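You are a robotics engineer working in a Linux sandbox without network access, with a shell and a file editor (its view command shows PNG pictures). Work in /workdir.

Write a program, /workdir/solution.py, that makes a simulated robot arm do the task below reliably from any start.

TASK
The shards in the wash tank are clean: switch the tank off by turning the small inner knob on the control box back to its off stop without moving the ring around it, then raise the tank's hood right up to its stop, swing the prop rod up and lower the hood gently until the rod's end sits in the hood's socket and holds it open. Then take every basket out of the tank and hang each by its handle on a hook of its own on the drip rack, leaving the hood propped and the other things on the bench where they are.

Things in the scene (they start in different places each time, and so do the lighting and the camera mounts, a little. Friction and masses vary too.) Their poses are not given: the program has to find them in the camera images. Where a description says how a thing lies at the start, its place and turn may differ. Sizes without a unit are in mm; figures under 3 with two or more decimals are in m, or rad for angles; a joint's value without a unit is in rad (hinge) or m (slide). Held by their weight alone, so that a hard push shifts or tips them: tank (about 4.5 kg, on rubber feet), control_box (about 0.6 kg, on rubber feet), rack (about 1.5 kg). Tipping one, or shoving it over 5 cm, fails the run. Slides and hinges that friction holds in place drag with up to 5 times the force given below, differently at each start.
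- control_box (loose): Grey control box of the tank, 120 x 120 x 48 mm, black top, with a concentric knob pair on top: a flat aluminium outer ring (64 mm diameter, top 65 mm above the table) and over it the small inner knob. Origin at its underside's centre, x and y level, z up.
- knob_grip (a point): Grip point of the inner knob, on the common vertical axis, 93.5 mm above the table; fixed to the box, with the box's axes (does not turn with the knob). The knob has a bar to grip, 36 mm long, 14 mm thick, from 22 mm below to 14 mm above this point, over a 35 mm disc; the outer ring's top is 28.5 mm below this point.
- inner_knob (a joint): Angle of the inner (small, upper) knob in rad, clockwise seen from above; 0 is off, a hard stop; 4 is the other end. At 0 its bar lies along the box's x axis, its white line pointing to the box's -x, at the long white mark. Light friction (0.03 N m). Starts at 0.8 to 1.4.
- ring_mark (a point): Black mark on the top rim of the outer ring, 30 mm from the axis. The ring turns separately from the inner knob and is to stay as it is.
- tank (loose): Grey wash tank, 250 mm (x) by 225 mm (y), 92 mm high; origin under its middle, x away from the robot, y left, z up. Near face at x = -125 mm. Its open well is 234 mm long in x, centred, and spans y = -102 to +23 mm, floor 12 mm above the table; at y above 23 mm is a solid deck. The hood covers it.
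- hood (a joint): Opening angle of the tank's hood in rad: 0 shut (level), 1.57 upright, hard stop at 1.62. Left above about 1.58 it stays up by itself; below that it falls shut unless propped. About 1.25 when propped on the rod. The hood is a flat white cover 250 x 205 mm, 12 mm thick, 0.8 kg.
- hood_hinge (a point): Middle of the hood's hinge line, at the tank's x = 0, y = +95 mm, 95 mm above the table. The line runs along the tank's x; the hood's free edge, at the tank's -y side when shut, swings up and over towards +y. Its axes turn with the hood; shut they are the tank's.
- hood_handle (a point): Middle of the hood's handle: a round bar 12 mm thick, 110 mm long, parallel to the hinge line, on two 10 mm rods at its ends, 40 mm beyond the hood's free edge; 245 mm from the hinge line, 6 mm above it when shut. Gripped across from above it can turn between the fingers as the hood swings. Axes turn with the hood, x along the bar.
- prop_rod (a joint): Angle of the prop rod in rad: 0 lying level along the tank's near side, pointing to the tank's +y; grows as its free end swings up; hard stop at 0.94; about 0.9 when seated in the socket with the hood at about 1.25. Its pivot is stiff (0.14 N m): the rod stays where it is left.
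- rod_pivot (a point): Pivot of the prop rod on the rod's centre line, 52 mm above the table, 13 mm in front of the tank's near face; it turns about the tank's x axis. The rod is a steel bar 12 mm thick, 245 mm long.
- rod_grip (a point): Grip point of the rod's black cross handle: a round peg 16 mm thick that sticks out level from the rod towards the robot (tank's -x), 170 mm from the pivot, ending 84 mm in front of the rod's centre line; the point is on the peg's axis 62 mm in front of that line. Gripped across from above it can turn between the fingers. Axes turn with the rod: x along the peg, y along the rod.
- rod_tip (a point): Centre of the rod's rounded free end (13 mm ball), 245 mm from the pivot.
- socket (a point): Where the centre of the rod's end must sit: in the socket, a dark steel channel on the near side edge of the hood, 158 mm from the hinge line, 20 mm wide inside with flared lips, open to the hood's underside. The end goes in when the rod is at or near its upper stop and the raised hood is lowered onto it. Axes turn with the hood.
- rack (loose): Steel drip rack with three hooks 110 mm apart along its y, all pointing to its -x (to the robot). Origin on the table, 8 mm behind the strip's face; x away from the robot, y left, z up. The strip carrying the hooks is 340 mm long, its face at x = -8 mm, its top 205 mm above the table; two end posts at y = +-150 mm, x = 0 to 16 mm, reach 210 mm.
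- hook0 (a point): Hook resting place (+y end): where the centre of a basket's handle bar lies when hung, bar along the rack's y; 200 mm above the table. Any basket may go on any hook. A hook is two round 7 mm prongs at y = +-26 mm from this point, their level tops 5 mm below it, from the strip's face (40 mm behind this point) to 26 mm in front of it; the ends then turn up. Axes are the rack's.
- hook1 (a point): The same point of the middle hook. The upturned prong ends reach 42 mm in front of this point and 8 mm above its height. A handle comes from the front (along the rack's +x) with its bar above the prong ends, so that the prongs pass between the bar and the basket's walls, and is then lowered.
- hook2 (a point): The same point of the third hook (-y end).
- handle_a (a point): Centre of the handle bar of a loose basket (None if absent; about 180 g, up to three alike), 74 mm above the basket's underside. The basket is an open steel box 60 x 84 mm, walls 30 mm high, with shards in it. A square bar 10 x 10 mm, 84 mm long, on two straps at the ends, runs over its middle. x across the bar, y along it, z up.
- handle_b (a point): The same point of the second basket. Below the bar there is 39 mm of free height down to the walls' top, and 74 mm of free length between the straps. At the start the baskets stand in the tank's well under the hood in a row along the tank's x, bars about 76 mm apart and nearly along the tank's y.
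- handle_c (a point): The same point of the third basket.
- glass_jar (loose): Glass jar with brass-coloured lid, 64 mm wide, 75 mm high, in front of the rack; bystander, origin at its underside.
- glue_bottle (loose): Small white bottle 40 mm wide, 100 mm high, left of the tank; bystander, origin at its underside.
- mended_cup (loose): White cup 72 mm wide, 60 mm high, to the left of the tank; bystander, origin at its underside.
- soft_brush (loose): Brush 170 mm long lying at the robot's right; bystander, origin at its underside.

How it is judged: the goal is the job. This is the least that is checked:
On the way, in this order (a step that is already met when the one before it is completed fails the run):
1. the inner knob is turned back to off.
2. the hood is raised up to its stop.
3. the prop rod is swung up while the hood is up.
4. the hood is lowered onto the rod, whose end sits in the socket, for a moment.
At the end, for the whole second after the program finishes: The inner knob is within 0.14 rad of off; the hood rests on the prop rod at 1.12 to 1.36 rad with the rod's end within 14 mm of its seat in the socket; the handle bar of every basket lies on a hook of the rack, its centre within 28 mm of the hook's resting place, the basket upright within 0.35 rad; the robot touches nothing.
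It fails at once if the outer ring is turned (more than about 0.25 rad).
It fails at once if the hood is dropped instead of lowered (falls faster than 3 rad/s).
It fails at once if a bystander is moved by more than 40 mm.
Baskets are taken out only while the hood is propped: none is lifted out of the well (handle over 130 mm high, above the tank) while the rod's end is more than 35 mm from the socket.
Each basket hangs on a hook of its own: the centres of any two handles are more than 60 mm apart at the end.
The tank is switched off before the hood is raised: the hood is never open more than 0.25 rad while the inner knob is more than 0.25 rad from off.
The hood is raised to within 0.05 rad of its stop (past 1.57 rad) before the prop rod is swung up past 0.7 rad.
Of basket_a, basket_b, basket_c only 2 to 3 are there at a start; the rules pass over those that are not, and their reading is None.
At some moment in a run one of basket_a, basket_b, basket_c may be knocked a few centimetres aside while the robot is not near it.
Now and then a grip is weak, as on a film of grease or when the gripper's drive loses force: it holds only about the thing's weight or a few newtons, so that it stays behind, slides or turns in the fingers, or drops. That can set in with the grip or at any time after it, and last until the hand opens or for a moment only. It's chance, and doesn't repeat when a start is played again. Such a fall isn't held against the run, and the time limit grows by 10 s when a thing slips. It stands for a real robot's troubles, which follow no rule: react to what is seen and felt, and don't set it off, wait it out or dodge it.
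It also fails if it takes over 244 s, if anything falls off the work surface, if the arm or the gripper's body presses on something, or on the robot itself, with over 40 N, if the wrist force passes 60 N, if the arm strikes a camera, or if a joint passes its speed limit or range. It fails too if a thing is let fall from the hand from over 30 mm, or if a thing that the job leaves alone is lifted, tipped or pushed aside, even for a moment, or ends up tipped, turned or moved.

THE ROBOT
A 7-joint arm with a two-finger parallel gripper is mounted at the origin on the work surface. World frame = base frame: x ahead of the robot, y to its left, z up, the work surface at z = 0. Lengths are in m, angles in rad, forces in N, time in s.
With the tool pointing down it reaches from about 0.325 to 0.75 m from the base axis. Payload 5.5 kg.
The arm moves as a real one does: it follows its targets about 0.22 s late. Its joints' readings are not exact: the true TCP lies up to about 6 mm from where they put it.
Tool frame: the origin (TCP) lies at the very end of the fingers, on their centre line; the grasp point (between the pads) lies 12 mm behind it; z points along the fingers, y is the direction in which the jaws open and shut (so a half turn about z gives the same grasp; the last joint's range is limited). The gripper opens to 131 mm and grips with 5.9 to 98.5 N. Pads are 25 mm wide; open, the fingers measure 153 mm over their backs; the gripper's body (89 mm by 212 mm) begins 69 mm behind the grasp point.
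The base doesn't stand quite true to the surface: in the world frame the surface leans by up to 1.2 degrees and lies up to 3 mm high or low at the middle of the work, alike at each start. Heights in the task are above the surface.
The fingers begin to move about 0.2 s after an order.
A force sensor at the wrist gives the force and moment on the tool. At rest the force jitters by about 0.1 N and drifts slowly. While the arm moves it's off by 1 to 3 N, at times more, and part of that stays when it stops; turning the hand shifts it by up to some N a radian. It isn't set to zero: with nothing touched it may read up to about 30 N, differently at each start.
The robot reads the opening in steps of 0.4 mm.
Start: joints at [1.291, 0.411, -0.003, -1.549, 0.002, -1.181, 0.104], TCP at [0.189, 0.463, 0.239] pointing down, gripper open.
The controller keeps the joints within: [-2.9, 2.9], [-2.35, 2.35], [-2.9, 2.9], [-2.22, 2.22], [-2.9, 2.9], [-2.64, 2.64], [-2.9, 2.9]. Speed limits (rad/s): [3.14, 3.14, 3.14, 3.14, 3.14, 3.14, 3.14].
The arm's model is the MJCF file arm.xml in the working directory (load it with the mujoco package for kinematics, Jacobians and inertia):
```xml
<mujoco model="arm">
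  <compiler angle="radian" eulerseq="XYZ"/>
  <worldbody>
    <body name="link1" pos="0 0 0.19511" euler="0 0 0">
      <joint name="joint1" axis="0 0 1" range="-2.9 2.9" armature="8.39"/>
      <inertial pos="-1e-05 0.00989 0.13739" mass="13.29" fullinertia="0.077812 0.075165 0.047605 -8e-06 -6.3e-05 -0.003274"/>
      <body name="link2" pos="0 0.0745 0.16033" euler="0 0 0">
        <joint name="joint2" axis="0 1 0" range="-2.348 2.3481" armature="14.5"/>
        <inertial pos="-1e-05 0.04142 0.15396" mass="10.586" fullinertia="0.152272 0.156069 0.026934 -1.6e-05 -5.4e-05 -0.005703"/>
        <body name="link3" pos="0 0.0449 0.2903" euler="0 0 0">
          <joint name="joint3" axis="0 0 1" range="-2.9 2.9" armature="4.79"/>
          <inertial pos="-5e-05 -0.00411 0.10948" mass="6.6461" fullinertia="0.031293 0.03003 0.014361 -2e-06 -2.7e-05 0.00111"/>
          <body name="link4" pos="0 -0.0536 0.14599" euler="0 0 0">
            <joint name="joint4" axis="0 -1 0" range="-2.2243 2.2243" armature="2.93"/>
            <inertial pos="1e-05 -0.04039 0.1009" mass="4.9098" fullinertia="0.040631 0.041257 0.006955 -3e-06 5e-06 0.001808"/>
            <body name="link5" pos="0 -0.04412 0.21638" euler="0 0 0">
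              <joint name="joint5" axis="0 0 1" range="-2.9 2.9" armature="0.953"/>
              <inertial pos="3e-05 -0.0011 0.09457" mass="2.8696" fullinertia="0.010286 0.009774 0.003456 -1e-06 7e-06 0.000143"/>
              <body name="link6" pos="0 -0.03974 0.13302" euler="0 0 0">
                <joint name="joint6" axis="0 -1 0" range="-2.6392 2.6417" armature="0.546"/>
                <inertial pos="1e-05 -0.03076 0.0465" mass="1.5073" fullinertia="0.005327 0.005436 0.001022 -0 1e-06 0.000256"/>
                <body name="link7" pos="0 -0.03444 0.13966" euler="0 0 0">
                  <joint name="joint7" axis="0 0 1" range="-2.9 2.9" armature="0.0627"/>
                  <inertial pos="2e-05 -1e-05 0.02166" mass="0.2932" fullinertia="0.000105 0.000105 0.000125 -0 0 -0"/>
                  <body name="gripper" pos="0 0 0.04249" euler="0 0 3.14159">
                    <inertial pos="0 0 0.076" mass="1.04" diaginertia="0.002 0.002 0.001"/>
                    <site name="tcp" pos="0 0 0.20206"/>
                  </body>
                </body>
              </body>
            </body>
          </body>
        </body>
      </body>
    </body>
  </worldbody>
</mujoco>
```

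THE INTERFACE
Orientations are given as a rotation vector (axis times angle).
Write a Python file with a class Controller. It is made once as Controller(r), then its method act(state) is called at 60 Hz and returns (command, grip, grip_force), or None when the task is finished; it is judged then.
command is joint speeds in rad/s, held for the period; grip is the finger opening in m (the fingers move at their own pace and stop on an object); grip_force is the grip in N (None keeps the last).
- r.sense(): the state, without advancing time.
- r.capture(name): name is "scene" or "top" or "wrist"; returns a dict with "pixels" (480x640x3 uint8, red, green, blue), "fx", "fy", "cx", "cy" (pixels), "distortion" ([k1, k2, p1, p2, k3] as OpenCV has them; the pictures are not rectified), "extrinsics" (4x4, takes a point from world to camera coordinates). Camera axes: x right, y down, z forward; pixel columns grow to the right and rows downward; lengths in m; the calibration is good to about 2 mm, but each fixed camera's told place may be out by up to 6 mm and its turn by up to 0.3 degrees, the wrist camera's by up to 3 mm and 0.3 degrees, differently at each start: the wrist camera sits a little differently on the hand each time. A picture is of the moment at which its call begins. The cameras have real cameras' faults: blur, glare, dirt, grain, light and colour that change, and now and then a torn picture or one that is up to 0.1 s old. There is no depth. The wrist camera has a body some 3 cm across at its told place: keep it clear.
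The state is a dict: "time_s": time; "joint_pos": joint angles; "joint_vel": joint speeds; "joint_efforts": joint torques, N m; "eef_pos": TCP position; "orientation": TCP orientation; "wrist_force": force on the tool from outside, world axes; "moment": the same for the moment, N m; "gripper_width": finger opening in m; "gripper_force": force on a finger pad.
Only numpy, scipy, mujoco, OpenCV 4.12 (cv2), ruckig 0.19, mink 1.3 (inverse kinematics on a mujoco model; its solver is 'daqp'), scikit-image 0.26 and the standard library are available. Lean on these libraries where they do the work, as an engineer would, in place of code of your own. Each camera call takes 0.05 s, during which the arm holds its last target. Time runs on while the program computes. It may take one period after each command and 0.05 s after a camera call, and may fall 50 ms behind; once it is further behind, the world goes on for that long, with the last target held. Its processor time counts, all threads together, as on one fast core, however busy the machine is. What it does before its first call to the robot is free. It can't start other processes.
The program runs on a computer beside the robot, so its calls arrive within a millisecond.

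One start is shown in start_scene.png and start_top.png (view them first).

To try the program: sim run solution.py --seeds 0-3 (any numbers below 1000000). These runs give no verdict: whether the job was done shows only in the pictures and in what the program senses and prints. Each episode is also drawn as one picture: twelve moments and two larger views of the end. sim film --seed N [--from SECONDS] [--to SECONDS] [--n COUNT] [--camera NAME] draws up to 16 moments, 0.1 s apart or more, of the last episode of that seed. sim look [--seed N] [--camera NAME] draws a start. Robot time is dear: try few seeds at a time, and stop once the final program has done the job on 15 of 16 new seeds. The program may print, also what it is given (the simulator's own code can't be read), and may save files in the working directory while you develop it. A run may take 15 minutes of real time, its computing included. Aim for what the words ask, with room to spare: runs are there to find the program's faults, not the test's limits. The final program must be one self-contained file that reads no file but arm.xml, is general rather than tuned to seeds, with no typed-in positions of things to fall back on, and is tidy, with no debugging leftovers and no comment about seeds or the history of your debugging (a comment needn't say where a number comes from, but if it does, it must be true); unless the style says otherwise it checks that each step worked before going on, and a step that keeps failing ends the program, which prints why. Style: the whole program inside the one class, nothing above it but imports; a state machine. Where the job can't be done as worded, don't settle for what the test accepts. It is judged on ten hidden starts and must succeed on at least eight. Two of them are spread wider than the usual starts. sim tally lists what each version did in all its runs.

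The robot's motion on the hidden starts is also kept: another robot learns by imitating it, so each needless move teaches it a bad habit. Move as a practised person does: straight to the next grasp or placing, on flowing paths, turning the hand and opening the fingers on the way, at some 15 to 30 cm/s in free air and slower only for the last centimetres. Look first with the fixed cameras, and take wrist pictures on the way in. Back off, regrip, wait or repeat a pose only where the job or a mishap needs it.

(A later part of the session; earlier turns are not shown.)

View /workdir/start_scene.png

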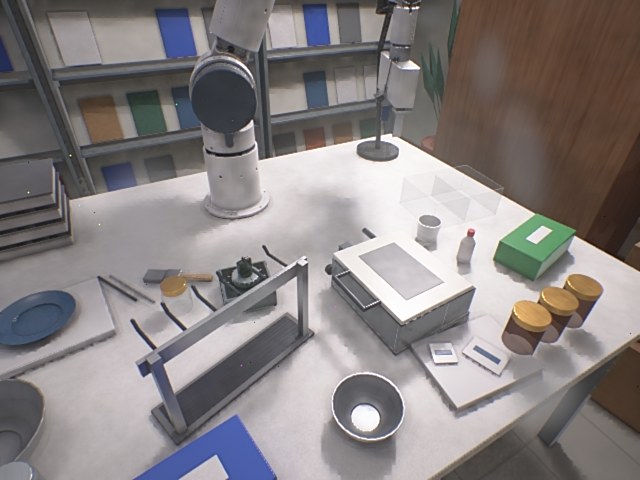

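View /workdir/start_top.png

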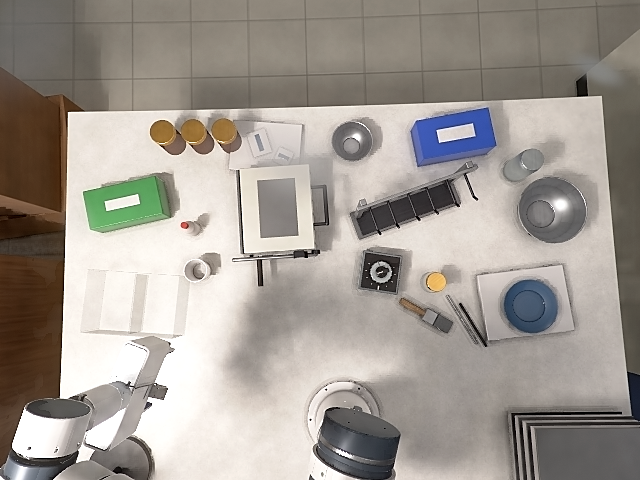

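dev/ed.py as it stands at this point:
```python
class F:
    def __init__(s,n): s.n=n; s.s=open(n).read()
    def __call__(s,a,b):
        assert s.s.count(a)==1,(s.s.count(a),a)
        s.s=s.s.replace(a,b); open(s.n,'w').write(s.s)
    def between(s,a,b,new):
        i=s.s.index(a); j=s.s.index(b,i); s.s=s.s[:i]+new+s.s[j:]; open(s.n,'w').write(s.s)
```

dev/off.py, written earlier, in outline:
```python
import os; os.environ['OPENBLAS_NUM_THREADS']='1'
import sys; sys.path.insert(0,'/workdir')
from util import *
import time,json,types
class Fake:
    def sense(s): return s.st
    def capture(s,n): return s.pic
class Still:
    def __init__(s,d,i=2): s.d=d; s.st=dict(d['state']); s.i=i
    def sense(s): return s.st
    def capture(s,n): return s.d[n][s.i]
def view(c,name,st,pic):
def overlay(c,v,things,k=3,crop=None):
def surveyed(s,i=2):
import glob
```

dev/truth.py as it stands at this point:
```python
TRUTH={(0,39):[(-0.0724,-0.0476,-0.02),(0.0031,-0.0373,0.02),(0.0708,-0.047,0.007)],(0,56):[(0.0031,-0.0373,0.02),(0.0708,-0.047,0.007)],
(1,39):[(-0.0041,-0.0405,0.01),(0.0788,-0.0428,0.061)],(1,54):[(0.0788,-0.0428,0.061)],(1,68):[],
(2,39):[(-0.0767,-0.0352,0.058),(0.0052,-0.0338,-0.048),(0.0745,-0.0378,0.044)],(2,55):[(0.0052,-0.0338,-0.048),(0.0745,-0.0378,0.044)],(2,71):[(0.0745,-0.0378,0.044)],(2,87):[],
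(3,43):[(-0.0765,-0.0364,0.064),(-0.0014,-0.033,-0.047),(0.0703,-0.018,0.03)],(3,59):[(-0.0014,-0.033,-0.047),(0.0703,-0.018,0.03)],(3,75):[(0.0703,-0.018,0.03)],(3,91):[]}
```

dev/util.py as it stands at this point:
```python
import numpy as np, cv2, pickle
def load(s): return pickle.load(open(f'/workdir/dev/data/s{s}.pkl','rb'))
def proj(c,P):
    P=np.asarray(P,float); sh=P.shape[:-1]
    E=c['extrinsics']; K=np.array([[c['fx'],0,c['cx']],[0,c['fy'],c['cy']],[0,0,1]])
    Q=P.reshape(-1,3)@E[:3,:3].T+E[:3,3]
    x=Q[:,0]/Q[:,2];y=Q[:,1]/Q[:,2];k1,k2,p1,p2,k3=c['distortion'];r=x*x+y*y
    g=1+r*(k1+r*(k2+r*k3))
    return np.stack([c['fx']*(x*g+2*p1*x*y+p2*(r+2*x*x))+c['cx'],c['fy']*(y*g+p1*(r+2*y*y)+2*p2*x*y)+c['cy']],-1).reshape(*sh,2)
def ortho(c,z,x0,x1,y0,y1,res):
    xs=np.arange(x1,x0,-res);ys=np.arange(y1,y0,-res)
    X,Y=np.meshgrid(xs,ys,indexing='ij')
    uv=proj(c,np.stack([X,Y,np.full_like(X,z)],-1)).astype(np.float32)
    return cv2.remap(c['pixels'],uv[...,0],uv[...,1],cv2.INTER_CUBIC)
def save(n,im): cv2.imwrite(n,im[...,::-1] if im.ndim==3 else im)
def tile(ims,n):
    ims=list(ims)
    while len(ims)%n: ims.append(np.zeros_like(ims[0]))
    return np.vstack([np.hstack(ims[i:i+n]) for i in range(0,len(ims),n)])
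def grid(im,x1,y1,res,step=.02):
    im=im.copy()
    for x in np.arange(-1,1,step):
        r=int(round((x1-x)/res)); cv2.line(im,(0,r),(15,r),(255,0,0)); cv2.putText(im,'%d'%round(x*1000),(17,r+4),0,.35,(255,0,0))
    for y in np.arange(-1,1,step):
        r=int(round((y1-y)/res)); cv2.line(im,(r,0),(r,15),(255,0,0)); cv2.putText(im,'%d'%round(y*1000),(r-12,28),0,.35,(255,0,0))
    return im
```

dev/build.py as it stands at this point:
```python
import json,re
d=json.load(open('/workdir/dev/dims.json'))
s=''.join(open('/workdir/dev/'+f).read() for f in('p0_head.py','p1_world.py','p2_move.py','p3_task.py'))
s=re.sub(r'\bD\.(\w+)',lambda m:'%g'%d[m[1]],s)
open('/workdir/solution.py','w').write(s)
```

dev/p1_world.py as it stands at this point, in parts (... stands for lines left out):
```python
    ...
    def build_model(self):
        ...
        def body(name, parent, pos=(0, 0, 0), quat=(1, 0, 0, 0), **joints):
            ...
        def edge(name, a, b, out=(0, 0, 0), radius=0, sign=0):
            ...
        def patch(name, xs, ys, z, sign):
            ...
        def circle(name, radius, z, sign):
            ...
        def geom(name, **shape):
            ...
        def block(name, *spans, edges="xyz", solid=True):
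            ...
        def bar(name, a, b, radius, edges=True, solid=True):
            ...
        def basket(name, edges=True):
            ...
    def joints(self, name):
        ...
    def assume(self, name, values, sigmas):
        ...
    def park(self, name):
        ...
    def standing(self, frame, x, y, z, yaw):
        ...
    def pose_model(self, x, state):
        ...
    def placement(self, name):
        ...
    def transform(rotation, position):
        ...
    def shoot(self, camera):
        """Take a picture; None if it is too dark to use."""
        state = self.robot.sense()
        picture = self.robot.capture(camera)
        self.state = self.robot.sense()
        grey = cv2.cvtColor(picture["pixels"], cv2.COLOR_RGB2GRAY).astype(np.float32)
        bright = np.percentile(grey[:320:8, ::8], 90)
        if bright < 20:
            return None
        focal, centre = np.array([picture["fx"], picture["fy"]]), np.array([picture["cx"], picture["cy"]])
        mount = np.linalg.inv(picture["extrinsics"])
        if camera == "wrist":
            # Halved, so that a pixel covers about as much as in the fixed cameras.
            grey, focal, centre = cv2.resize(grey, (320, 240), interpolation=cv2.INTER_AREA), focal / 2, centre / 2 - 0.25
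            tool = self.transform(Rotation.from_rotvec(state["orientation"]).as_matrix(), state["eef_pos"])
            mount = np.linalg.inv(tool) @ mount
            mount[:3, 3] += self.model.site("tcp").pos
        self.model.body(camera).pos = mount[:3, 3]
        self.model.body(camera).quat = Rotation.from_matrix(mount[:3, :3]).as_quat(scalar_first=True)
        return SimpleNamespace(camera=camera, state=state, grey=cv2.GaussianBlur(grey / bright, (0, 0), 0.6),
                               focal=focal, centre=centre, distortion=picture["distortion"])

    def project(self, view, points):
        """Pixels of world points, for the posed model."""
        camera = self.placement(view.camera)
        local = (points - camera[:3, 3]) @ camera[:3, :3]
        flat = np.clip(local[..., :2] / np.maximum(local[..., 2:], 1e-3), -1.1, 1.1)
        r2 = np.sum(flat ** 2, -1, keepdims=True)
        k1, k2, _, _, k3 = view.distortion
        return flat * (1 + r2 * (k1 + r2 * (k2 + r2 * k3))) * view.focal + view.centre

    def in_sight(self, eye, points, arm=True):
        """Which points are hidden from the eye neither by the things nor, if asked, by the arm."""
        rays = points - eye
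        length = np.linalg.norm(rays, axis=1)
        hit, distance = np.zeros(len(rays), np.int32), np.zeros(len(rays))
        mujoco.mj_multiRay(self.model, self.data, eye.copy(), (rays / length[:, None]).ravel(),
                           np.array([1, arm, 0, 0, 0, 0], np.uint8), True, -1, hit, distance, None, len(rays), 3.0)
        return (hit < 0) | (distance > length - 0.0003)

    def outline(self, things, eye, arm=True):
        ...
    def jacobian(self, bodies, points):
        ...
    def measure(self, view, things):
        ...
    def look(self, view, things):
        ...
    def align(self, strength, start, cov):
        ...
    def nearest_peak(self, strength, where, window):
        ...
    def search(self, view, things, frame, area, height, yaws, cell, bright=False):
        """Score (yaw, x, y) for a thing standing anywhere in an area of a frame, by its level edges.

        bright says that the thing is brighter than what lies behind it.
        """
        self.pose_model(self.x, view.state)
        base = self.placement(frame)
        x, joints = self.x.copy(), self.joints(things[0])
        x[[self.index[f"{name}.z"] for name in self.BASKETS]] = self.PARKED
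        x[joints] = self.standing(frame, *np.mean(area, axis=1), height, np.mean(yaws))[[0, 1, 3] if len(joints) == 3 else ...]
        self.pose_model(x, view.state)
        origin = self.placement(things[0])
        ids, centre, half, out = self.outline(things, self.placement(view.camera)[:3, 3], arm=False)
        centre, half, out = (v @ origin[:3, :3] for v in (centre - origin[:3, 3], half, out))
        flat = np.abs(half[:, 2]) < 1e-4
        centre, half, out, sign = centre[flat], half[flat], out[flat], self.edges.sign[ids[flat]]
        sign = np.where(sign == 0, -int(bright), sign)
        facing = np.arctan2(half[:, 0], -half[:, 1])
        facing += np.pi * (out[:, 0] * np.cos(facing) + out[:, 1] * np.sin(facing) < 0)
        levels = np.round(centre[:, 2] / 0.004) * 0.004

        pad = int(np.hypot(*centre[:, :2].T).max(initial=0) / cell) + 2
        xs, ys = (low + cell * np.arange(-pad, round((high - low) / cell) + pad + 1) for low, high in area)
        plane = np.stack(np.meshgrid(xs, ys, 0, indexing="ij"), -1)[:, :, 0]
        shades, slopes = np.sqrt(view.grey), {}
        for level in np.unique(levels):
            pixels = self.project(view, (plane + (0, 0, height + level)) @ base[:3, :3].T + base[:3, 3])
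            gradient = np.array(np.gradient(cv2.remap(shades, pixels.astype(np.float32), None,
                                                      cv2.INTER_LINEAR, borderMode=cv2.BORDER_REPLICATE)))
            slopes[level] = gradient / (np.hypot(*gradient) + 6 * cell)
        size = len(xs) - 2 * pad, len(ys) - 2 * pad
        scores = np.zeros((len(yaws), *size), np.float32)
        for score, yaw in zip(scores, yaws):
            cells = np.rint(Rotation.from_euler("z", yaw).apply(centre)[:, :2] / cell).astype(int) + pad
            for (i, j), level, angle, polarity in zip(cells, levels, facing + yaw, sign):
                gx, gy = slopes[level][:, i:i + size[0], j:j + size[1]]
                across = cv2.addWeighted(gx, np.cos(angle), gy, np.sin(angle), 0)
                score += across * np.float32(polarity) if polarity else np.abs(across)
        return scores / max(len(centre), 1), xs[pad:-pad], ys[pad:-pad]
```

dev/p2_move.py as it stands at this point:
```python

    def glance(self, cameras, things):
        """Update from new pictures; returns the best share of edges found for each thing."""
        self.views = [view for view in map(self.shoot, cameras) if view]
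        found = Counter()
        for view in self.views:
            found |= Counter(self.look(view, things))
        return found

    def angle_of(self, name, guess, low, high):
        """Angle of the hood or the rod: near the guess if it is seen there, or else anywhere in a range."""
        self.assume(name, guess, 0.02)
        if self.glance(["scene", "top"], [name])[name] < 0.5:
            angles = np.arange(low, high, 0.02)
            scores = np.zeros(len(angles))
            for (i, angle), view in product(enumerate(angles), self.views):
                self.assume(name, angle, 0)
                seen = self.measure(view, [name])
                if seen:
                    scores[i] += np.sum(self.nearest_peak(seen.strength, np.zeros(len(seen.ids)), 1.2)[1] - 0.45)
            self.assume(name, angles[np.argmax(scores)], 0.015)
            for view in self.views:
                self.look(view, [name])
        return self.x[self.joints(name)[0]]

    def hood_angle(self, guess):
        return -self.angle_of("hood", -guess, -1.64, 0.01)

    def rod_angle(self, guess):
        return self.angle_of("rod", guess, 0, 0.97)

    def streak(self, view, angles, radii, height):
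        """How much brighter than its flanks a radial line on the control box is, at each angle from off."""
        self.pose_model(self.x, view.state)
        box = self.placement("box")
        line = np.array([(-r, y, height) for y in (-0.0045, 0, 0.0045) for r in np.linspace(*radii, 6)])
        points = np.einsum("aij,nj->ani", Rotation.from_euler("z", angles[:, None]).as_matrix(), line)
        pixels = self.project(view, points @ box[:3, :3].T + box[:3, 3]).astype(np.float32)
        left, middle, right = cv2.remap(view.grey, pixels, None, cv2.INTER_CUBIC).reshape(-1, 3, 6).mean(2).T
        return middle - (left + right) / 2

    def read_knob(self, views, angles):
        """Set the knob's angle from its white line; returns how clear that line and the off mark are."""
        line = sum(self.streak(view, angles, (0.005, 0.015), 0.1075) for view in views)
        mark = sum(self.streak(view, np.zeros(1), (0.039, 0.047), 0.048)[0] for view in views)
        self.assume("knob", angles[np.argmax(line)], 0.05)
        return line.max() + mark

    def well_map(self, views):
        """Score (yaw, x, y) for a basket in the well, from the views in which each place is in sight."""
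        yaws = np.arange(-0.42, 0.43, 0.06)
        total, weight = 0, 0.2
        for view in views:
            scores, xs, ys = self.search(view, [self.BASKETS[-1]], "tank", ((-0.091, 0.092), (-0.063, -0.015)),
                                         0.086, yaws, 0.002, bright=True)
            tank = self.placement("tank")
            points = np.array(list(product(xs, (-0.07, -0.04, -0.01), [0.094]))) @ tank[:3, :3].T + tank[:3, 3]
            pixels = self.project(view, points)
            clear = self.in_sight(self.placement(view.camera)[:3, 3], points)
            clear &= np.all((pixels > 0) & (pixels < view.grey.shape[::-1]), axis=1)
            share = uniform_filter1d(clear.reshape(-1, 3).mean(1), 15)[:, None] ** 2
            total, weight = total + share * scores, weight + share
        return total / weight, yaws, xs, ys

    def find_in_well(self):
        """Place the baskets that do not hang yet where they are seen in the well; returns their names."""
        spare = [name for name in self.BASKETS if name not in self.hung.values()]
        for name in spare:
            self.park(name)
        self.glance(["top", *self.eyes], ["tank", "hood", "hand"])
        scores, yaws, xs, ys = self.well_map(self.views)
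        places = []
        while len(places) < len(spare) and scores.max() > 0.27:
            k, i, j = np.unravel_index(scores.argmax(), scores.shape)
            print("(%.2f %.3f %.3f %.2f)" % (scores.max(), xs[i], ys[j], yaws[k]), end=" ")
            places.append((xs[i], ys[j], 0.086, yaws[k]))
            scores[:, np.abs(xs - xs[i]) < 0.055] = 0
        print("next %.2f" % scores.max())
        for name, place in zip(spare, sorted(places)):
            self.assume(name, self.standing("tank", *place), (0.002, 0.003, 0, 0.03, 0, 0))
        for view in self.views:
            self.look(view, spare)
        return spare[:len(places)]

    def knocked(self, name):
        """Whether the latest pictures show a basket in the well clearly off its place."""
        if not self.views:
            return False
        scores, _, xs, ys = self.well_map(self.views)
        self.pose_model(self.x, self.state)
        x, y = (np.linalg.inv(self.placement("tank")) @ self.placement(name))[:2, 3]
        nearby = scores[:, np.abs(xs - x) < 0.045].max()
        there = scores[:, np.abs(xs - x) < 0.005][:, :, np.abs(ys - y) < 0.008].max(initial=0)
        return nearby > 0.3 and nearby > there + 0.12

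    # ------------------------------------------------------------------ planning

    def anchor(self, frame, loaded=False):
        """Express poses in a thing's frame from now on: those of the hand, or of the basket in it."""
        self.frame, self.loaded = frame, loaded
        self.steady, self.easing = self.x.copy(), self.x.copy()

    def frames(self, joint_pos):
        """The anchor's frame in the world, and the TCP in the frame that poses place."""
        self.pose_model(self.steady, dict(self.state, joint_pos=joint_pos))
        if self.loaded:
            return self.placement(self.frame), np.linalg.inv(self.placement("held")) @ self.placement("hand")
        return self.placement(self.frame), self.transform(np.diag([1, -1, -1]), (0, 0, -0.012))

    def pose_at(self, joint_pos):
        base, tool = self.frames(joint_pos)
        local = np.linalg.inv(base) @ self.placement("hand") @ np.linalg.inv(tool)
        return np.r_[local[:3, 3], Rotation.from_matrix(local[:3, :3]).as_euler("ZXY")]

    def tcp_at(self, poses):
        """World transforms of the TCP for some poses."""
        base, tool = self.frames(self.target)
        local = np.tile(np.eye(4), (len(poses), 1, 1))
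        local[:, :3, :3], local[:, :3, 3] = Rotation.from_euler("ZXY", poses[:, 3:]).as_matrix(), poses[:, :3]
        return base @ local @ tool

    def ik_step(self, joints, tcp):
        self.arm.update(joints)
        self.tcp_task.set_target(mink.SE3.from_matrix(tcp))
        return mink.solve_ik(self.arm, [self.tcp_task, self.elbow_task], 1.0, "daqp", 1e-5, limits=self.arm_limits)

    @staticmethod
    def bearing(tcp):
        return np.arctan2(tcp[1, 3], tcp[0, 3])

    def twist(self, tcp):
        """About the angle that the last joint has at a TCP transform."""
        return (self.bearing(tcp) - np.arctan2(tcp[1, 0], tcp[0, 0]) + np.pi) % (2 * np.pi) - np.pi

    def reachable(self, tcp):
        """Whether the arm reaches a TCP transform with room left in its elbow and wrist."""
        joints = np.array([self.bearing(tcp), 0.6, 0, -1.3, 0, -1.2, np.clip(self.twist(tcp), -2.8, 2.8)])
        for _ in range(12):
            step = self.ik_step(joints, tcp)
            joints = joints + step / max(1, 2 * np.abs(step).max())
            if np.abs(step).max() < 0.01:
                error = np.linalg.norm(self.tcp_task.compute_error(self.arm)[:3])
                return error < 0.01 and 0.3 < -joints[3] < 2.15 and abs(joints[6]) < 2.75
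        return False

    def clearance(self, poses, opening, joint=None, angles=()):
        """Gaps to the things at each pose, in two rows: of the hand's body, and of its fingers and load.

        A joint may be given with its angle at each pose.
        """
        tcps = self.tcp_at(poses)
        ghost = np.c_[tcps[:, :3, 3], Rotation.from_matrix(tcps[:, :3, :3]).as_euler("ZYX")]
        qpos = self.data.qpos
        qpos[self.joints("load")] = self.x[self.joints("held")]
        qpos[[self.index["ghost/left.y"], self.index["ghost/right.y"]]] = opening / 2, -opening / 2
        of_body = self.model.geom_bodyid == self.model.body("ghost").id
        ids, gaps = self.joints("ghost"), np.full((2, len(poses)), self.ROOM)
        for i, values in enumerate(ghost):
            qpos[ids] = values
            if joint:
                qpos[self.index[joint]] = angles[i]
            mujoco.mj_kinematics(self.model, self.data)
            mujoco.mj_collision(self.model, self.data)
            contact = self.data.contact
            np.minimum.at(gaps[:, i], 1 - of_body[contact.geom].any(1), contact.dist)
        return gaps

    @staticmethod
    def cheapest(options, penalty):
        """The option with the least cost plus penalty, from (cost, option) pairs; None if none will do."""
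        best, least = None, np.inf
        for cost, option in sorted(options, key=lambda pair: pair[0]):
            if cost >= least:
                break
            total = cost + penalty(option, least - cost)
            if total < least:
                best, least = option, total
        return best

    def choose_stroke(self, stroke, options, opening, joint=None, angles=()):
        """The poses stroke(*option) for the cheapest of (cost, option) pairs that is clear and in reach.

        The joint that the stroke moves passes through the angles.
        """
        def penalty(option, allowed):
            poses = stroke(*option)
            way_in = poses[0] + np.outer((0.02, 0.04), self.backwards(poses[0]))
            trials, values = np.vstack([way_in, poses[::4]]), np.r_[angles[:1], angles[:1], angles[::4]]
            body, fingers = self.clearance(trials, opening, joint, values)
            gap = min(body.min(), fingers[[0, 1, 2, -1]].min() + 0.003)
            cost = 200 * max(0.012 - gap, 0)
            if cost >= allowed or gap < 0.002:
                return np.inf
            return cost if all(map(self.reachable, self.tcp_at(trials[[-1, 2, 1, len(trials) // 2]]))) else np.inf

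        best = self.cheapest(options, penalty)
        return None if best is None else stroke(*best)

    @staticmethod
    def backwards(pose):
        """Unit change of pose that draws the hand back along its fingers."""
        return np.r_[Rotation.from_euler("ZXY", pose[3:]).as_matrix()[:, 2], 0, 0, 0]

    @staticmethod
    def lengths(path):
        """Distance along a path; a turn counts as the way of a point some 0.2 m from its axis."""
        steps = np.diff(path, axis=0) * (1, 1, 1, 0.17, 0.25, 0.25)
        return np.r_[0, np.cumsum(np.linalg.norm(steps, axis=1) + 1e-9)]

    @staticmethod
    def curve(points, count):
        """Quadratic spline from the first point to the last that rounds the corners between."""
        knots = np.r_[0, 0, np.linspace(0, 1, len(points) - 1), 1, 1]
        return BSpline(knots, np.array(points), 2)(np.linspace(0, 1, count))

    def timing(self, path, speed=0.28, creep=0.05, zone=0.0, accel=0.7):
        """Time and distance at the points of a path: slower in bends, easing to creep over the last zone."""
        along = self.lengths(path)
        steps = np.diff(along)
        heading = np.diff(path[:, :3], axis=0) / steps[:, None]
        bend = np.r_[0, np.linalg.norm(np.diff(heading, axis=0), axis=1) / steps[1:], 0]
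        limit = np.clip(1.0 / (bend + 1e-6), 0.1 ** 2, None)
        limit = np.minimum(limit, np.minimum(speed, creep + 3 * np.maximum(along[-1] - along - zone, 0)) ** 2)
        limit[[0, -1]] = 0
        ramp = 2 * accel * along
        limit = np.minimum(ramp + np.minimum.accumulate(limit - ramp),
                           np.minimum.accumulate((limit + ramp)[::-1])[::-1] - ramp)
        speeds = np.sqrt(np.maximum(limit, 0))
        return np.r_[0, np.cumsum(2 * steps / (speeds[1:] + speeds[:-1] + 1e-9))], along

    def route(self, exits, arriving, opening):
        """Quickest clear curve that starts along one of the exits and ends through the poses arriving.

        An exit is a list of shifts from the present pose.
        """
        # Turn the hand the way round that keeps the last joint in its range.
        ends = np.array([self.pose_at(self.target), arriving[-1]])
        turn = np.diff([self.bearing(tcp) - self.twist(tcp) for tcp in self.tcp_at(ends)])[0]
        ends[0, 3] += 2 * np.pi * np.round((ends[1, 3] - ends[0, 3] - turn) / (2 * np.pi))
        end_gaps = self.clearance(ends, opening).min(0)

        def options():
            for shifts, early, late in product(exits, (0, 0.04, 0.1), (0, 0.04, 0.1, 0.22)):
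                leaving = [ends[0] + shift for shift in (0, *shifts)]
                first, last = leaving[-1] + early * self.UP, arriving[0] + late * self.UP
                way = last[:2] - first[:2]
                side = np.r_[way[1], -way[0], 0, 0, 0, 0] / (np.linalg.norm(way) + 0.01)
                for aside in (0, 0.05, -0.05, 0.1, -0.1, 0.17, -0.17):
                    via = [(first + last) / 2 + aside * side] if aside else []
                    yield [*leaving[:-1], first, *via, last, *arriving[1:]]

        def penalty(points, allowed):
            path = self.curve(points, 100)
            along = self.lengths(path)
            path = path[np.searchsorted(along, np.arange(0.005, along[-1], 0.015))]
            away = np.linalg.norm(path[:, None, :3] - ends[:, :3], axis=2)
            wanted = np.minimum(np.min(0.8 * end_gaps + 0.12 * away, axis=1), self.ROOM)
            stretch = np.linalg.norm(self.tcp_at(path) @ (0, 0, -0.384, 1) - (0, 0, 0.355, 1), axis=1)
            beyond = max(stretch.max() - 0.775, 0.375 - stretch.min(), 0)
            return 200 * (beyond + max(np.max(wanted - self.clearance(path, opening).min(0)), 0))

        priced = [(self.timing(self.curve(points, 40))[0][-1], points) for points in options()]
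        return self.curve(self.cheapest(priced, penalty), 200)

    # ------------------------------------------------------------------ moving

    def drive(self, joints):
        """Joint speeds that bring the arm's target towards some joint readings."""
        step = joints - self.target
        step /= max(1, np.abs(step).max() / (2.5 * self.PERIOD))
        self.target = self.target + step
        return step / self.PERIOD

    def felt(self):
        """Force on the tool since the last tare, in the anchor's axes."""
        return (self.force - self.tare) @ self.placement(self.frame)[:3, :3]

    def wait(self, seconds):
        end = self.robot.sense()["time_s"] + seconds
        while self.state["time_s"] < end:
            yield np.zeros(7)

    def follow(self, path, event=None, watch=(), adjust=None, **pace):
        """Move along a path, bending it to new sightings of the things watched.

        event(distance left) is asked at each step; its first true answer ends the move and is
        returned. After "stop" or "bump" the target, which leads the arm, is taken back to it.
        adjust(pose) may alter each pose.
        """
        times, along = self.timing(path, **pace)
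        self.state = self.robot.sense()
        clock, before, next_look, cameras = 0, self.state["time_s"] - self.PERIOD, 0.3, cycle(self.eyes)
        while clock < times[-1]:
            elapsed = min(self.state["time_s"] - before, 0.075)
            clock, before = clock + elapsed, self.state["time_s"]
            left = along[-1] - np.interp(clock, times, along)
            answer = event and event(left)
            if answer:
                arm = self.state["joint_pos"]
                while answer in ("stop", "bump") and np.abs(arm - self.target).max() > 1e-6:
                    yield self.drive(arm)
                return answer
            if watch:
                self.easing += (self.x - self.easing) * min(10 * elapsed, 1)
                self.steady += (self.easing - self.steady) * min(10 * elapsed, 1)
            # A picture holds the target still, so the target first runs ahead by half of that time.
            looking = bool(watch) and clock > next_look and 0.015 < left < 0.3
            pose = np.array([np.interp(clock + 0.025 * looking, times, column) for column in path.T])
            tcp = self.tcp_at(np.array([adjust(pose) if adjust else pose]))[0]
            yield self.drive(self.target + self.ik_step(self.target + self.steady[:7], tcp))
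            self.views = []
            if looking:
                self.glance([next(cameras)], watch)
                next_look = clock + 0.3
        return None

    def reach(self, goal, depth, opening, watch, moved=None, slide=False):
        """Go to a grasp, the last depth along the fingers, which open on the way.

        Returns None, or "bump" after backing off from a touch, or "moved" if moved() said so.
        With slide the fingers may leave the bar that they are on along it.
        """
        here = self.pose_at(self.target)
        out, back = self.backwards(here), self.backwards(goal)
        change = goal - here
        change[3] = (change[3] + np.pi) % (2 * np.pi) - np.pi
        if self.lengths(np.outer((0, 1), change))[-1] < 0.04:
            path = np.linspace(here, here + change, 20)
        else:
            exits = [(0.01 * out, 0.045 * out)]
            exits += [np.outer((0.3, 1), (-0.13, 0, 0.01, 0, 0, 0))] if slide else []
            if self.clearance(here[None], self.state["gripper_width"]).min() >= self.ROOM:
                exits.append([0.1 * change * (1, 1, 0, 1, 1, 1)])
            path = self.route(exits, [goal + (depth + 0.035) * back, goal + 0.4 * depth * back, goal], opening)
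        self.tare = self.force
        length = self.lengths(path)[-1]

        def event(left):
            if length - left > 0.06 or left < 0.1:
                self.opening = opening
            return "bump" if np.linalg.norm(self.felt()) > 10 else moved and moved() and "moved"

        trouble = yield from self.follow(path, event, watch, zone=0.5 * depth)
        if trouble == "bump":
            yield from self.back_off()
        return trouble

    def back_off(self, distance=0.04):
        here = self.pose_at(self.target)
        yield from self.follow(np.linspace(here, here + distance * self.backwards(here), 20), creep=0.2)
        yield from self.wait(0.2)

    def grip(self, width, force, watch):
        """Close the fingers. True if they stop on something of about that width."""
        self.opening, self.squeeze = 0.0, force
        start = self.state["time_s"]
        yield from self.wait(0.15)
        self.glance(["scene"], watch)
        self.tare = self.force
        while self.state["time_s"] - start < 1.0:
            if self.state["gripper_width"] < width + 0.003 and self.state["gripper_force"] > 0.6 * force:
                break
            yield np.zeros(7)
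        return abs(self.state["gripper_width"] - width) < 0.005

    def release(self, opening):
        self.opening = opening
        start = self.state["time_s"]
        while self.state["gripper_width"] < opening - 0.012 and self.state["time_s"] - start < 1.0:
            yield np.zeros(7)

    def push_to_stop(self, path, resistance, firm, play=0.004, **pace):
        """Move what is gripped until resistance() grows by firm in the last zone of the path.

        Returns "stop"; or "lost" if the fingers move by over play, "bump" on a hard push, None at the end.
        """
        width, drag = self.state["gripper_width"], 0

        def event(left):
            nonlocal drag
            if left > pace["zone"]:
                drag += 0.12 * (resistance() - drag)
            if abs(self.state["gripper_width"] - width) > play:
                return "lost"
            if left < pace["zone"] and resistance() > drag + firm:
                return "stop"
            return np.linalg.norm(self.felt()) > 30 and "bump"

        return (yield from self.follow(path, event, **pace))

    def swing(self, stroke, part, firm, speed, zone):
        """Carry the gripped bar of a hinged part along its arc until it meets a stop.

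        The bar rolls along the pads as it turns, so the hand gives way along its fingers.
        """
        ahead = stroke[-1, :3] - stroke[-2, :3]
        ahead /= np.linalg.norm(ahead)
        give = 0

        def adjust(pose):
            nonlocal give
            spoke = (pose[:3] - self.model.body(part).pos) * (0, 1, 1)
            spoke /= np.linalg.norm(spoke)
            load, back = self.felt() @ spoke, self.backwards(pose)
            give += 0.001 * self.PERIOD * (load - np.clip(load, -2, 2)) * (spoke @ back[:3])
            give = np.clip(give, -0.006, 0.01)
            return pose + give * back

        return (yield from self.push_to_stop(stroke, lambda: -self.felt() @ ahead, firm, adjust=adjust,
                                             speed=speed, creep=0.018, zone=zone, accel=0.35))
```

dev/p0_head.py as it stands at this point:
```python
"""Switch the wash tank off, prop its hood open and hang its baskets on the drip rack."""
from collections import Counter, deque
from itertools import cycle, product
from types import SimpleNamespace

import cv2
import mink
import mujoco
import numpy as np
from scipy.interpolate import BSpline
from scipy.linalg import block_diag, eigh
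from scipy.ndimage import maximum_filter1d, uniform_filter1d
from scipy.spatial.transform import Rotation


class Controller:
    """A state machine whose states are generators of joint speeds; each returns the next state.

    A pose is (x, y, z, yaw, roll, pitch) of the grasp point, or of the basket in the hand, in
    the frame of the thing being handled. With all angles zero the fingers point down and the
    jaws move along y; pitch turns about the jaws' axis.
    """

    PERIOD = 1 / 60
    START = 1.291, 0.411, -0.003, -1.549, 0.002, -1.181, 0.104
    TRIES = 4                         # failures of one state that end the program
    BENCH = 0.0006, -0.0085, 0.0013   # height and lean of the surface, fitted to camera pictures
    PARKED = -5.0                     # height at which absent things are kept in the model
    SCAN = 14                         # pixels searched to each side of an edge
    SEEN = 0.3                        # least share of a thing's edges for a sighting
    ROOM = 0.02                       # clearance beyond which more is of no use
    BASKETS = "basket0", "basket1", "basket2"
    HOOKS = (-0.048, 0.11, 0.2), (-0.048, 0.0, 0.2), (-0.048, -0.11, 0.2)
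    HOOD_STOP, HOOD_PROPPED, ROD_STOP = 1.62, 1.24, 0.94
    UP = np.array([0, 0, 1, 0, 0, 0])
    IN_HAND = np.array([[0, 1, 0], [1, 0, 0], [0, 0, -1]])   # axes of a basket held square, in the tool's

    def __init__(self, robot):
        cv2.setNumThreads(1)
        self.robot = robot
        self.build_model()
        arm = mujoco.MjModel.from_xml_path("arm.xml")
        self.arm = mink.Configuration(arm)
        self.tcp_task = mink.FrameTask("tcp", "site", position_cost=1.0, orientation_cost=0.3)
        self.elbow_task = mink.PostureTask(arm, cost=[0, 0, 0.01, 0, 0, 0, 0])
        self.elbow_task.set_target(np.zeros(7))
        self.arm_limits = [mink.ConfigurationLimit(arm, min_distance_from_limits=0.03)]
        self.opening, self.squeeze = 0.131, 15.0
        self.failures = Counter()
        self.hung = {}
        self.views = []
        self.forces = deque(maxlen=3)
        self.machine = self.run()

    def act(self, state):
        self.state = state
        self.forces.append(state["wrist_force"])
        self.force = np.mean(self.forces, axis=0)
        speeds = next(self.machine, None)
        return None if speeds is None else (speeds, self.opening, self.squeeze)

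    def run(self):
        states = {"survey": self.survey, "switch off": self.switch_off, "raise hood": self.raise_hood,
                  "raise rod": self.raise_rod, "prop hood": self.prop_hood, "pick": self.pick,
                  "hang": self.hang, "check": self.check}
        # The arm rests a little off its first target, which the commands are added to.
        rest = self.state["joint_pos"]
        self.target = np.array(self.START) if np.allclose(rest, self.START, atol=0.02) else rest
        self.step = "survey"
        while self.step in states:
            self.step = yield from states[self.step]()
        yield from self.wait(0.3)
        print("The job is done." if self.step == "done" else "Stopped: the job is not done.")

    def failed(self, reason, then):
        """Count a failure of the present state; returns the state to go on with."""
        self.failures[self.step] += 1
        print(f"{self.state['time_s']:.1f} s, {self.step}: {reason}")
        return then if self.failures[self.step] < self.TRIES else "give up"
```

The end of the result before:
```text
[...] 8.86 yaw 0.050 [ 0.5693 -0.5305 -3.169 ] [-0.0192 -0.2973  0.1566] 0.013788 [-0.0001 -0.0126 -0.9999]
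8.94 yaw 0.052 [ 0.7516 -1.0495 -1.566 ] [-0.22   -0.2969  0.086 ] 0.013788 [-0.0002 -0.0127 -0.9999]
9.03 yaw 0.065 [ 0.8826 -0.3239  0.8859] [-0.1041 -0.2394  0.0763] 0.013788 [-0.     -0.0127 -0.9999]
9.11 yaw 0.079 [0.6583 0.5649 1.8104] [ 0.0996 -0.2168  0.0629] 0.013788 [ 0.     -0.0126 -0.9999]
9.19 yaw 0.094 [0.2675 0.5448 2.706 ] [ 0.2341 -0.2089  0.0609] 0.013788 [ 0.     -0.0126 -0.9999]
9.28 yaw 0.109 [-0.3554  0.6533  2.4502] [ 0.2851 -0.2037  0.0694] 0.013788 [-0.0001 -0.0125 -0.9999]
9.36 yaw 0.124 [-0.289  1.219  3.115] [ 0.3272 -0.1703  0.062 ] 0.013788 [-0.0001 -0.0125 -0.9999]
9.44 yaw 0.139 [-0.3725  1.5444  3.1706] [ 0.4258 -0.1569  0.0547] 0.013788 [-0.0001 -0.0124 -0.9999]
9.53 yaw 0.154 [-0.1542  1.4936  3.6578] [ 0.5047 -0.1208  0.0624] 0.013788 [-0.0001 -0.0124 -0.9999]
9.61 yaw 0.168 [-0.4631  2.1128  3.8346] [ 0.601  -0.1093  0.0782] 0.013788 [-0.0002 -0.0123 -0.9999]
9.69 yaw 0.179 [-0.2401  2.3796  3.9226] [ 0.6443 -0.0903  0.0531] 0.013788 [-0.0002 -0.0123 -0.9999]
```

```bash
cd /workdir/dev && cat > e1.py <<'E'
from ed import F
w=F('p1_world.py')
w.between('        grey = cv2.cvtColor(picture["pixels"]','    def project(','''        pixels, mount = picture["pixels"], np.linalg.inv(picture["extrinsics"])
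        focal, centre = np.array([picture["fx"], picture["fy"]]), np.array([picture["cx"], picture["cy"]])
        bright = np.percentile(pixels[:320:8, ::8].mean(2), 90)
        if bright < 20:
            return None
        if camera == "wrist":
            # Halved, so that a pixel covers about as much as in the fixed cameras.
            pixels = cv2.resize(pixels, (320, 240), interpolation=cv2.INTER_AREA)
            focal, centre = focal / 2, centre / 2 - 0.25
            tool = self.transform(Rotation.from_rotvec(state["orientation"]).as_matrix(), state["eef_pos"])
            mount = np.linalg.inv(tool) @ mount
            mount[:3, 3] += self.model.site("tcp").pos
        self.model.body(camera).pos = mount[:3, 3]
        self.model.body(camera).quat = Rotation.from_matrix(mount[:3, :3]).as_quat(scalar_first=True)
        grey = cv2.cvtColor(pixels, cv2.COLOR_RGB2GRAY).astype(np.float32) / float(bright)
        return SimpleNamespace(camera=camera, state=state, pixels=pixels, grey=cv2.GaussianBlur(grey, (0, 0), 0.6),
                               focal=focal, centre=centre, distortion=picture["distortion"])

''')
w('''    def in_sight(''','''    def plane(self, frame, xs, ys, z):
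        """World points of a level grid in a frame of the posed model."""
        base = self.placement(frame)
        return np.stack(np.meshgrid(xs, ys, z, indexing="ij"), -1)[:, :, 0] @ base[:3, :3].T + base[:3, 3]

    def sample(self, view, image, points):
        """Values of one of a view's images at a grid of world points."""
        pixels = self.project(view, points).astype(np.float32)
        return cv2.remap(image, pixels, None, cv2.INTER_LINEAR, borderMode=cv2.BORDER_REPLICATE)

    def in_sight(''')
w('''        self.pose_model(self.x, view.state)
        base = self.placement(frame)
        x, joints = self.x.copy(), self.joints(things[0])
''','''        x, joints = self.x.copy(), self.joints(things[0])
''')
w('''        x[joints] = self.standing(frame, *np.mean(area, axis=1), height, np.mean(yaws))[[0, 1, 3] if len(joints) == 3 else ...]
''','''        middle = self.standing(frame, *np.mean(area, axis=1), height, np.mean(yaws))
        x[joints] = middle if len(joints) == 6 else middle[[0, 1, 3]]
''')
w('''        plane = np.stack(np.meshgrid(xs, ys, 0, indexing="ij"), -1)[:, :, 0]
''','')
w.between('            pixels = self.project(view, (plane +','            slopes[level]','''            gradient = np.array(np.gradient(self.sample(view, shades, self.plane(frame, xs, ys, height + level))))
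''')
m=F('p2_move.py')
m.between('    def angle_of(','    def streak(','''    def angle_of(self, name, guess, low, high):
        """Angle of the hood or the rod in the latest pictures: near a guess, or else anywhere in a range."""
        self.assume(name, guess, 0.02)
        if self.review([name])[name] < 0.5:
            angles = np.arange(low, high, 0.02)
            scores = np.zeros(len(angles))
            for (i, angle), view in product(enumerate(angles), self.views):
                self.assume(name, angle, 0)
                seen = self.measure(view, [name])
                if seen:
                    scores[i] += np.sum(self.nearest_peak(seen.strength, np.zeros(len(seen.ids)), 1.2)[1] - 0.45)
            self.assume(name, angles[np.argmax(scores)], 0.015)
            self.review([name])
        return self.x[self.joints(name)[0]]

    def hood_angle(self, guess):
        return -self.angle_of("hood", -guess, -1.64, 0.01)

    def rod_angle(self, guess):
        return self.angle_of("rod", guess, 0, 0.97)

    def propped(self):
        """Whether new pictures show the hood resting on the rod, with the rod's end in the socket."""
        self.glance(self.FIXED, ["tank", "hand"])
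        hood, rod = self.hood_angle(self.HOOD_PROPPED), self.rod_angle(self.ROD_UP)
        print("propped %.3f %.3f" % (hood, rod))  # DEBUG
        return abs(hood - self.HOOD_PROPPED) < 0.04 and abs(rod - self.ROD_UP) < 0.05

''')
m.between('    def glance(','    def angle_of(','''    def glance(self, cameras, things=()):
        """Take new pictures and review them."""
        self.views = [view for view in map(self.shoot, cameras) if view]
        return self.review(things)

    def review(self, things):
        """Update from the latest pictures; returns the best share of edges found for each thing."""
        found = Counter()
        for view in self.views:
            found |= Counter(self.look(view, things))
        return found

''')
m('''        pixels = self.project(view, points @ box[:3, :3].T + box[:3, 3]).astype(np.float32)
        left, middle, right = cv2.remap(view.grey, pixels, None, cv2.INTER_CUBIC).reshape(-1, 3, 6).mean(2).T
''','''        shades = self.sample(view, view.grey, points @ box[:3, :3].T + box[:3, 3])
        left, middle, right = shades.reshape(-1, 3, 6).mean(2).T
''')
m.between('    def well_map(','    # ------------------------------------------------------------------ planning','''    def basket_map(self, frame, area, height, yaws, cell):
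        """Score (yaw, x, y) for a basket standing in an area, from the pictures that show each place.

        The edges tell little along the bar; the red stripe of the shard in the basket's middle does.
        """
        total, weight = 0, 0.2
        for view in self.views:
            scores, xs, ys = self.search(view, self.BASKETS[-1:], frame, area, height, yaws, cell, frame == "tank")
            wide = (np.pad(v, 8, "reflect", reflect_type="odd") for v in (xs, ys))
            colour = self.sample(view, view.pixels, self.plane(frame, *wide, height - 0.047))
            red = colour @ (1, -0.5, -0.5) / (gaussian_filter(colour.mean(2), 0.008 / cell) + 30)
            stripe = (gaussian_filter(red, 0.004 / cell) - gaussian_filter(red, 0.014 / cell))[8:-8, 8:-8]
            bars = np.array([self.plane(frame, xs[::4], ys[::4] + end, height + 0.008) for end in (-0.03, 0, 0.03)])
            clear = self.in_sight(self.placement(view.camera)[:3, 3], bars.reshape(-1, 3)).reshape(bars.shape[:3])
            share = cv2.resize(gaussian_filter(clear.mean(0), 1), (len(ys), len(xs))) ** 2
            total, weight = total + share * (scores + 0.3 * np.tanh(stripe / 0.07)), weight + share
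        return total / weight, xs, ys

    def well_map(self):
        return self.basket_map("tank", ((-0.09, 0.09), (-0.064, -0.014)), 0.086, self.WELL_YAWS, 0.002)

    def find_in_well(self, names):
        """Give names to the baskets seen in the well, nearest first; returns the names used."""
        scores, xs, ys = self.well_map()
        places = []
        while len(places) < len(names) and scores.max() > 0.3:
            k, i, j = np.unravel_index(scores.argmax(), scores.shape)
            print("(%.2f %.3f %.3f %.2f)" % (scores.max(), xs[i], ys[j], self.WELL_YAWS[k]), end=" ")  # DEBUG
            places.append((xs[i], ys[j], 0.086, self.WELL_YAWS[k]))
            scores[:, np.abs(xs - xs[i]) < 0.055] = 0
        print("next %.2f" % scores.max())  # DEBUG
        for name, place in zip(names, sorted(places)):
            self.assume(name, self.standing("tank", *place), (0.002, 0.002, 0, 0.03, 0, 0))
        self.review(names)
        return names[:len(places)]

    def find_on_bench(self, name, near):
        """Whether a basket is seen standing on the bench near a point; if so it gets the name."""
        best = 0.3, None
        for middle in (0, np.pi / 2):
            yaws = middle + np.linspace(-np.pi / 4, np.pi / 4, 16, endpoint=False)
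            scores, xs, ys = self.basket_map("bench", np.add.outer(near, (-0.15, 0.15)), 0.075, yaws, 0.003)
            k, i, j = np.unravel_index(scores.argmax(), scores.shape)
            print("bench (%.2f %.3f %.3f %.2f)" % (scores.max(), xs[i], ys[j], yaws[k]), end=" ")  # DEBUG
            if scores.max() > best[0]:
                best = scores.max(), self.standing("bench", xs[i], ys[j], 0.075, yaws[k])
        if best[1] is not None:
            self.assume(name, best[1], (0.003, 0.003, 0.003, 0.05, 0.03, 0.03))
            if self.review([name])[name] > 0.5:
                return True
        self.park(name)
        return False

    def knocked(self, name):
        """Whether a new picture of a fixed camera shows a basket in the well clearly off its place."""
        if not self.views or self.views[0].camera not in self.FIXED:
            return False
        scores, xs, ys = self.well_map()
        self.pose_model(self.x, self.state)
        x, y = (np.linalg.inv(self.placement("tank")) @ self.placement(name))[:2, 3]
        nearby = scores[:, np.abs(xs - x) < 0.045].max(initial=0)
        there = scores[:, np.abs(xs - x) < 0.005][:, :, np.abs(ys - y) < 0.007].max(initial=0)
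        return nearby > 0.4 and nearby > there + 0.15

    def hangs(self, hook, name):
        """Whether the latest pictures show a basket hanging square on a hook."""
        self.assume(name, self.standing("rack", *self.HOOKS[hook], 0), (0.005, 0.004, 0.0005, 0.02, 0.03, 0.005))
        share = self.review([name])[name]
        print("hangs", hook, round(share, 2))  # DEBUG
        return share > 0.45

''')
h=F('p0_head.py')
h('import maximum_filter1d','import gaussian_filter, maximum_filter1d')
h('''    HOOD_STOP, HOOD_PROPPED, ROD_STOP = 1.62, 1.24, 0.94
''','''    HOOD_STOP, HOOD_PROPPED = 1.62, 1.24
    ROD_UP = 0.915                    # just short of the rod's stop, in line with the socket
    FIXED = "scene", "top"
    WELL_YAWS = np.linspace(-0.42, 0.42, 15)
''')
E
python e1.py; cat > t15.py <<'E'
from off import *
from truth import TRUTH
for (s,i),L in TRUTH.items():
    A,P=readrun('old%d'%s); c=Controller(Fake()); c.x=P[i][4].copy(); c.cov=P[i][5].astype(float)
    V=[view(c,q[1],q[2],q[3]) for q in P[i:i+2]]; c.views=V; c.review(['tank','hood'])
    print(s,i,L)
    for vs in (V,V[:1],V[1:]):
        c.views=vs; t=time.time(); n=c.find_in_well(list(c.BASKETS))
    print(time.time()-t)
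for s in (1,2,3):
    A,P=readrun('old%d'%s); c=Controller(Fake())
    for i,p in enumerate(P):
        if p[1]=='top' and p[6] in('pick','check') and P[i+1][1]=='scene':
            for q in P[i:i+2]:
                c.x=P[i][4].copy(); c.cov=P[i][5].astype(float); c.views=[view(c,q[1],q[2],q[3])]; out=[]
                for h in range(3):
                    c.assume(c.BASKETS[h], c.standing("rack", *c.HOOKS[h], 0),0) if c.x[c.index[c.BASKETS[h]+'.z']]>.15 else c.park(c.BASKETS[h])
                for h in range(3):
                    n=c.BASKETS[h]; x=c.x.copy(); cov=c.cov.copy()
                    c.assume(n, c.standing("rack", *c.HOOKS[h], 0), (0.005, 0.004, 0.0005, 0.02, 0.03, 0.005)); out.append(round(c.review([n])[n],2)); c.x=x; c.cov=cov
                print(s,i,p[6],q[1],np.array(out))
E
python t15.py; python - <<'E'
import sys; sys.path.insert(0,'/workdir/dev')
from util import *
for s in (0,1,2,5):
    d=load(s); print([np.linalg.inv(d[n][0]['extrinsics'])[:3,3].round(2) for n in('scene','top')])
E
```

```text
0 39 [(-0.0724, -0.0476, -0.02), (0.0031, -0.0373, 0.02), (0.0708, -0.047, 0.007)]
(0.57 0.002 -0.036 0.00) (0.54 -0.074 -0.044 0.00) (0.49 0.068 -0.044 0.06) next 0.00
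(0.44 0.002 -0.036 0.00) (0.41 -0.074 -0.046 -0.06) (0.32 0.070 -0.048 0.06) next 0.00
(0.63 -0.074 -0.044 0.00) (0.62 0.002 -0.034 0.00) (0.56 0.068 -0.044 0.00) next 0.00
0.014292001724243164
0 56 [(0.0031, -0.0373, 0.02), (0.0708, -0.047, 0.007)]
(0.52 0.002 -0.036 0.00) (0.49 0.068 -0.044 0.06) next 0.13
(0.46 0.070 -0.048 0.00) (0.41 0.002 -0.036 0.00) next 0.22
(0.60 0.000 -0.030 0.00) (0.58 0.068 -0.044 0.00) next 0.21
0.011950969696044922
1 39 [(-0.0041, -0.0405, 0.01), (0.0788, -0.0428, 0.061)]
(0.59 0.076 -0.040 0.06) (0.59 -0.006 -0.036 -0.06) next 0.18
(0.55 -0.004 -0.040 0.00) next 0.26
(0.63 -0.008 -0.034 -0.06) (0.60 0.076 -0.040 0.06) next 0.15
0.012233495712280273
1 54 [(0.0788, -0.0428, 0.061)]
(0.63 0.078 -0.042 0.06) next 0.16
(0.64 0.078 -0.044 0.06) next 0.23
(0.59 0.076 -0.042 0.06) next 0.18
0.011010885238647461
1 68 []
next 0.15
next 0.21
next 0.16
0.01279902458190918
2 39 [(-0.0767, -0.0352, 0.058), (0.0052, -0.0338, -0.048), (0.0745, -0.0378, 0.044)]
(0.61 0.074 -0.036 0.12) (0.54 -0.078 -0.034 0.00) (0.51 0.006 -0.034 -0.06) next 0.00
(0.56 0.002 -0.034 0.00) (0.52 -0.078 -0.034 0.00) next 0.13
(0.64 0.074 -0.036 0.12) (0.55 -0.076 -0.034 0.06) (0.50 0.006 -0.032 -0.06) next 0.00
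0.0128326416015625
2 55 [(0.0052, -0.0338, -0.048), (0.0745, -0.0378, 0.044)]
(0.66 0.074 -0.038 0.06) (0.47 0.004 -0.034 -0.06) next 0.14
(0.62 0.074 -0.040 0.00) (0.54 0.002 -0.034 0.00) next 0.29
(0.65 0.074 -0.036 0.06) (0.48 0.004 -0.032 0.18) next 0.17
0.012363433837890625
2 71 [(0.0745, -0.0378, 0.044)]
(0.64 0.074 -0.038 0.06) next 0.14
(0.59 0.074 -0.040 0.00) next 0.23
(0.63 0.074 -0.034 0.06) next 0.14
0.012320995330810547
2 87 []
next 0.17
next 0.26
next 0.21
0.013910293579101562
3 43 [(-0.0765, -0.0364, 0.064), (-0.0014, -0.033, -0.047), (0.0703, -0.018, 0.03)]
(0.65 0.072 -0.024 0.00) (0.60 -0.002 -0.036 -0.06) (0.59 -0.076 -0.036 0.06) next 0.00
(0.54 -0.004 -0.034 0.00) (0.51 -0.078 -0.036 0.06) next 0.11
(0.65 0.072 -0.024 0.00) (0.63 -0.002 -0.038 -0.06) (0.61 -0.076 -0.036 0.06) next 0.00
0.01574397087097168
3 59 [(-0.0014, -0.033, -0.047), (0.0703, -0.018, 0.03)]
(0.60 0.070 -0.018 0.00) (0.56 -0.002 -0.036 -0.06) next 0.14
(0.49 -0.002 -0.034 0.00) (0.45 0.070 -0.020 -0.06) next 0.20
(0.67 0.070 -0.018 0.00) (0.64 -0.002 -0.038 -0.06) next 0.12
0.013367891311645508
3 75 [(0.0703, -0.018, 0.03)]
(0.57 0.070 -0.018 0.00) next 0.13
(0.39 0.070 -0.020 -0.06) next 0.22
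(0.67 0.070 -0.018 0.00) next 0.19
0.01180267333984375
3 91 []
next 0.15
next 0.28
next 0.17
0.014589071273803711
1 39 pick top [0.2  0.09 0.09]
1 39 pick scene [0.08 0.33 0.21]
1 54 pick top [0.   0.09 0.09]
1 54 pick scene [0.73 0.36 0.15]
1 68 pick top [0.6  0.   0.25]
1 68 pick scene [0.62 0.55 0.  ]
1 70 check top [0.6 0.  0. ]
1 70 check scene [0.72 0.56 0.  ]
1 74 check top [0.61 0.   0.  ]
1 74 check scene [0.72 0.56 0.  ]
[array([ 1.11, -0.3 ,  0.69]), array([0.38, 0.06, 1.27])]
[array([ 1.11, -0.32,  0.65]), array([0.36, 0.07, 1.29])]
[array([ 1.13, -0.29,  0.68]), array([0.37, 0.09, 1.3 ])]
[array([ 1.11, -0.31,  0.68]), array([0.37, 0.08, 1.28])]
Traceback (most recent call last):
  File "/workdir/dev/t15.py", line 13, in <module>
    if p[1]=='top' and p[6] in('pick','check') and P[i+1][1]=='scene':
                                                   ~^^^^^
IndexError: list index out of range
```

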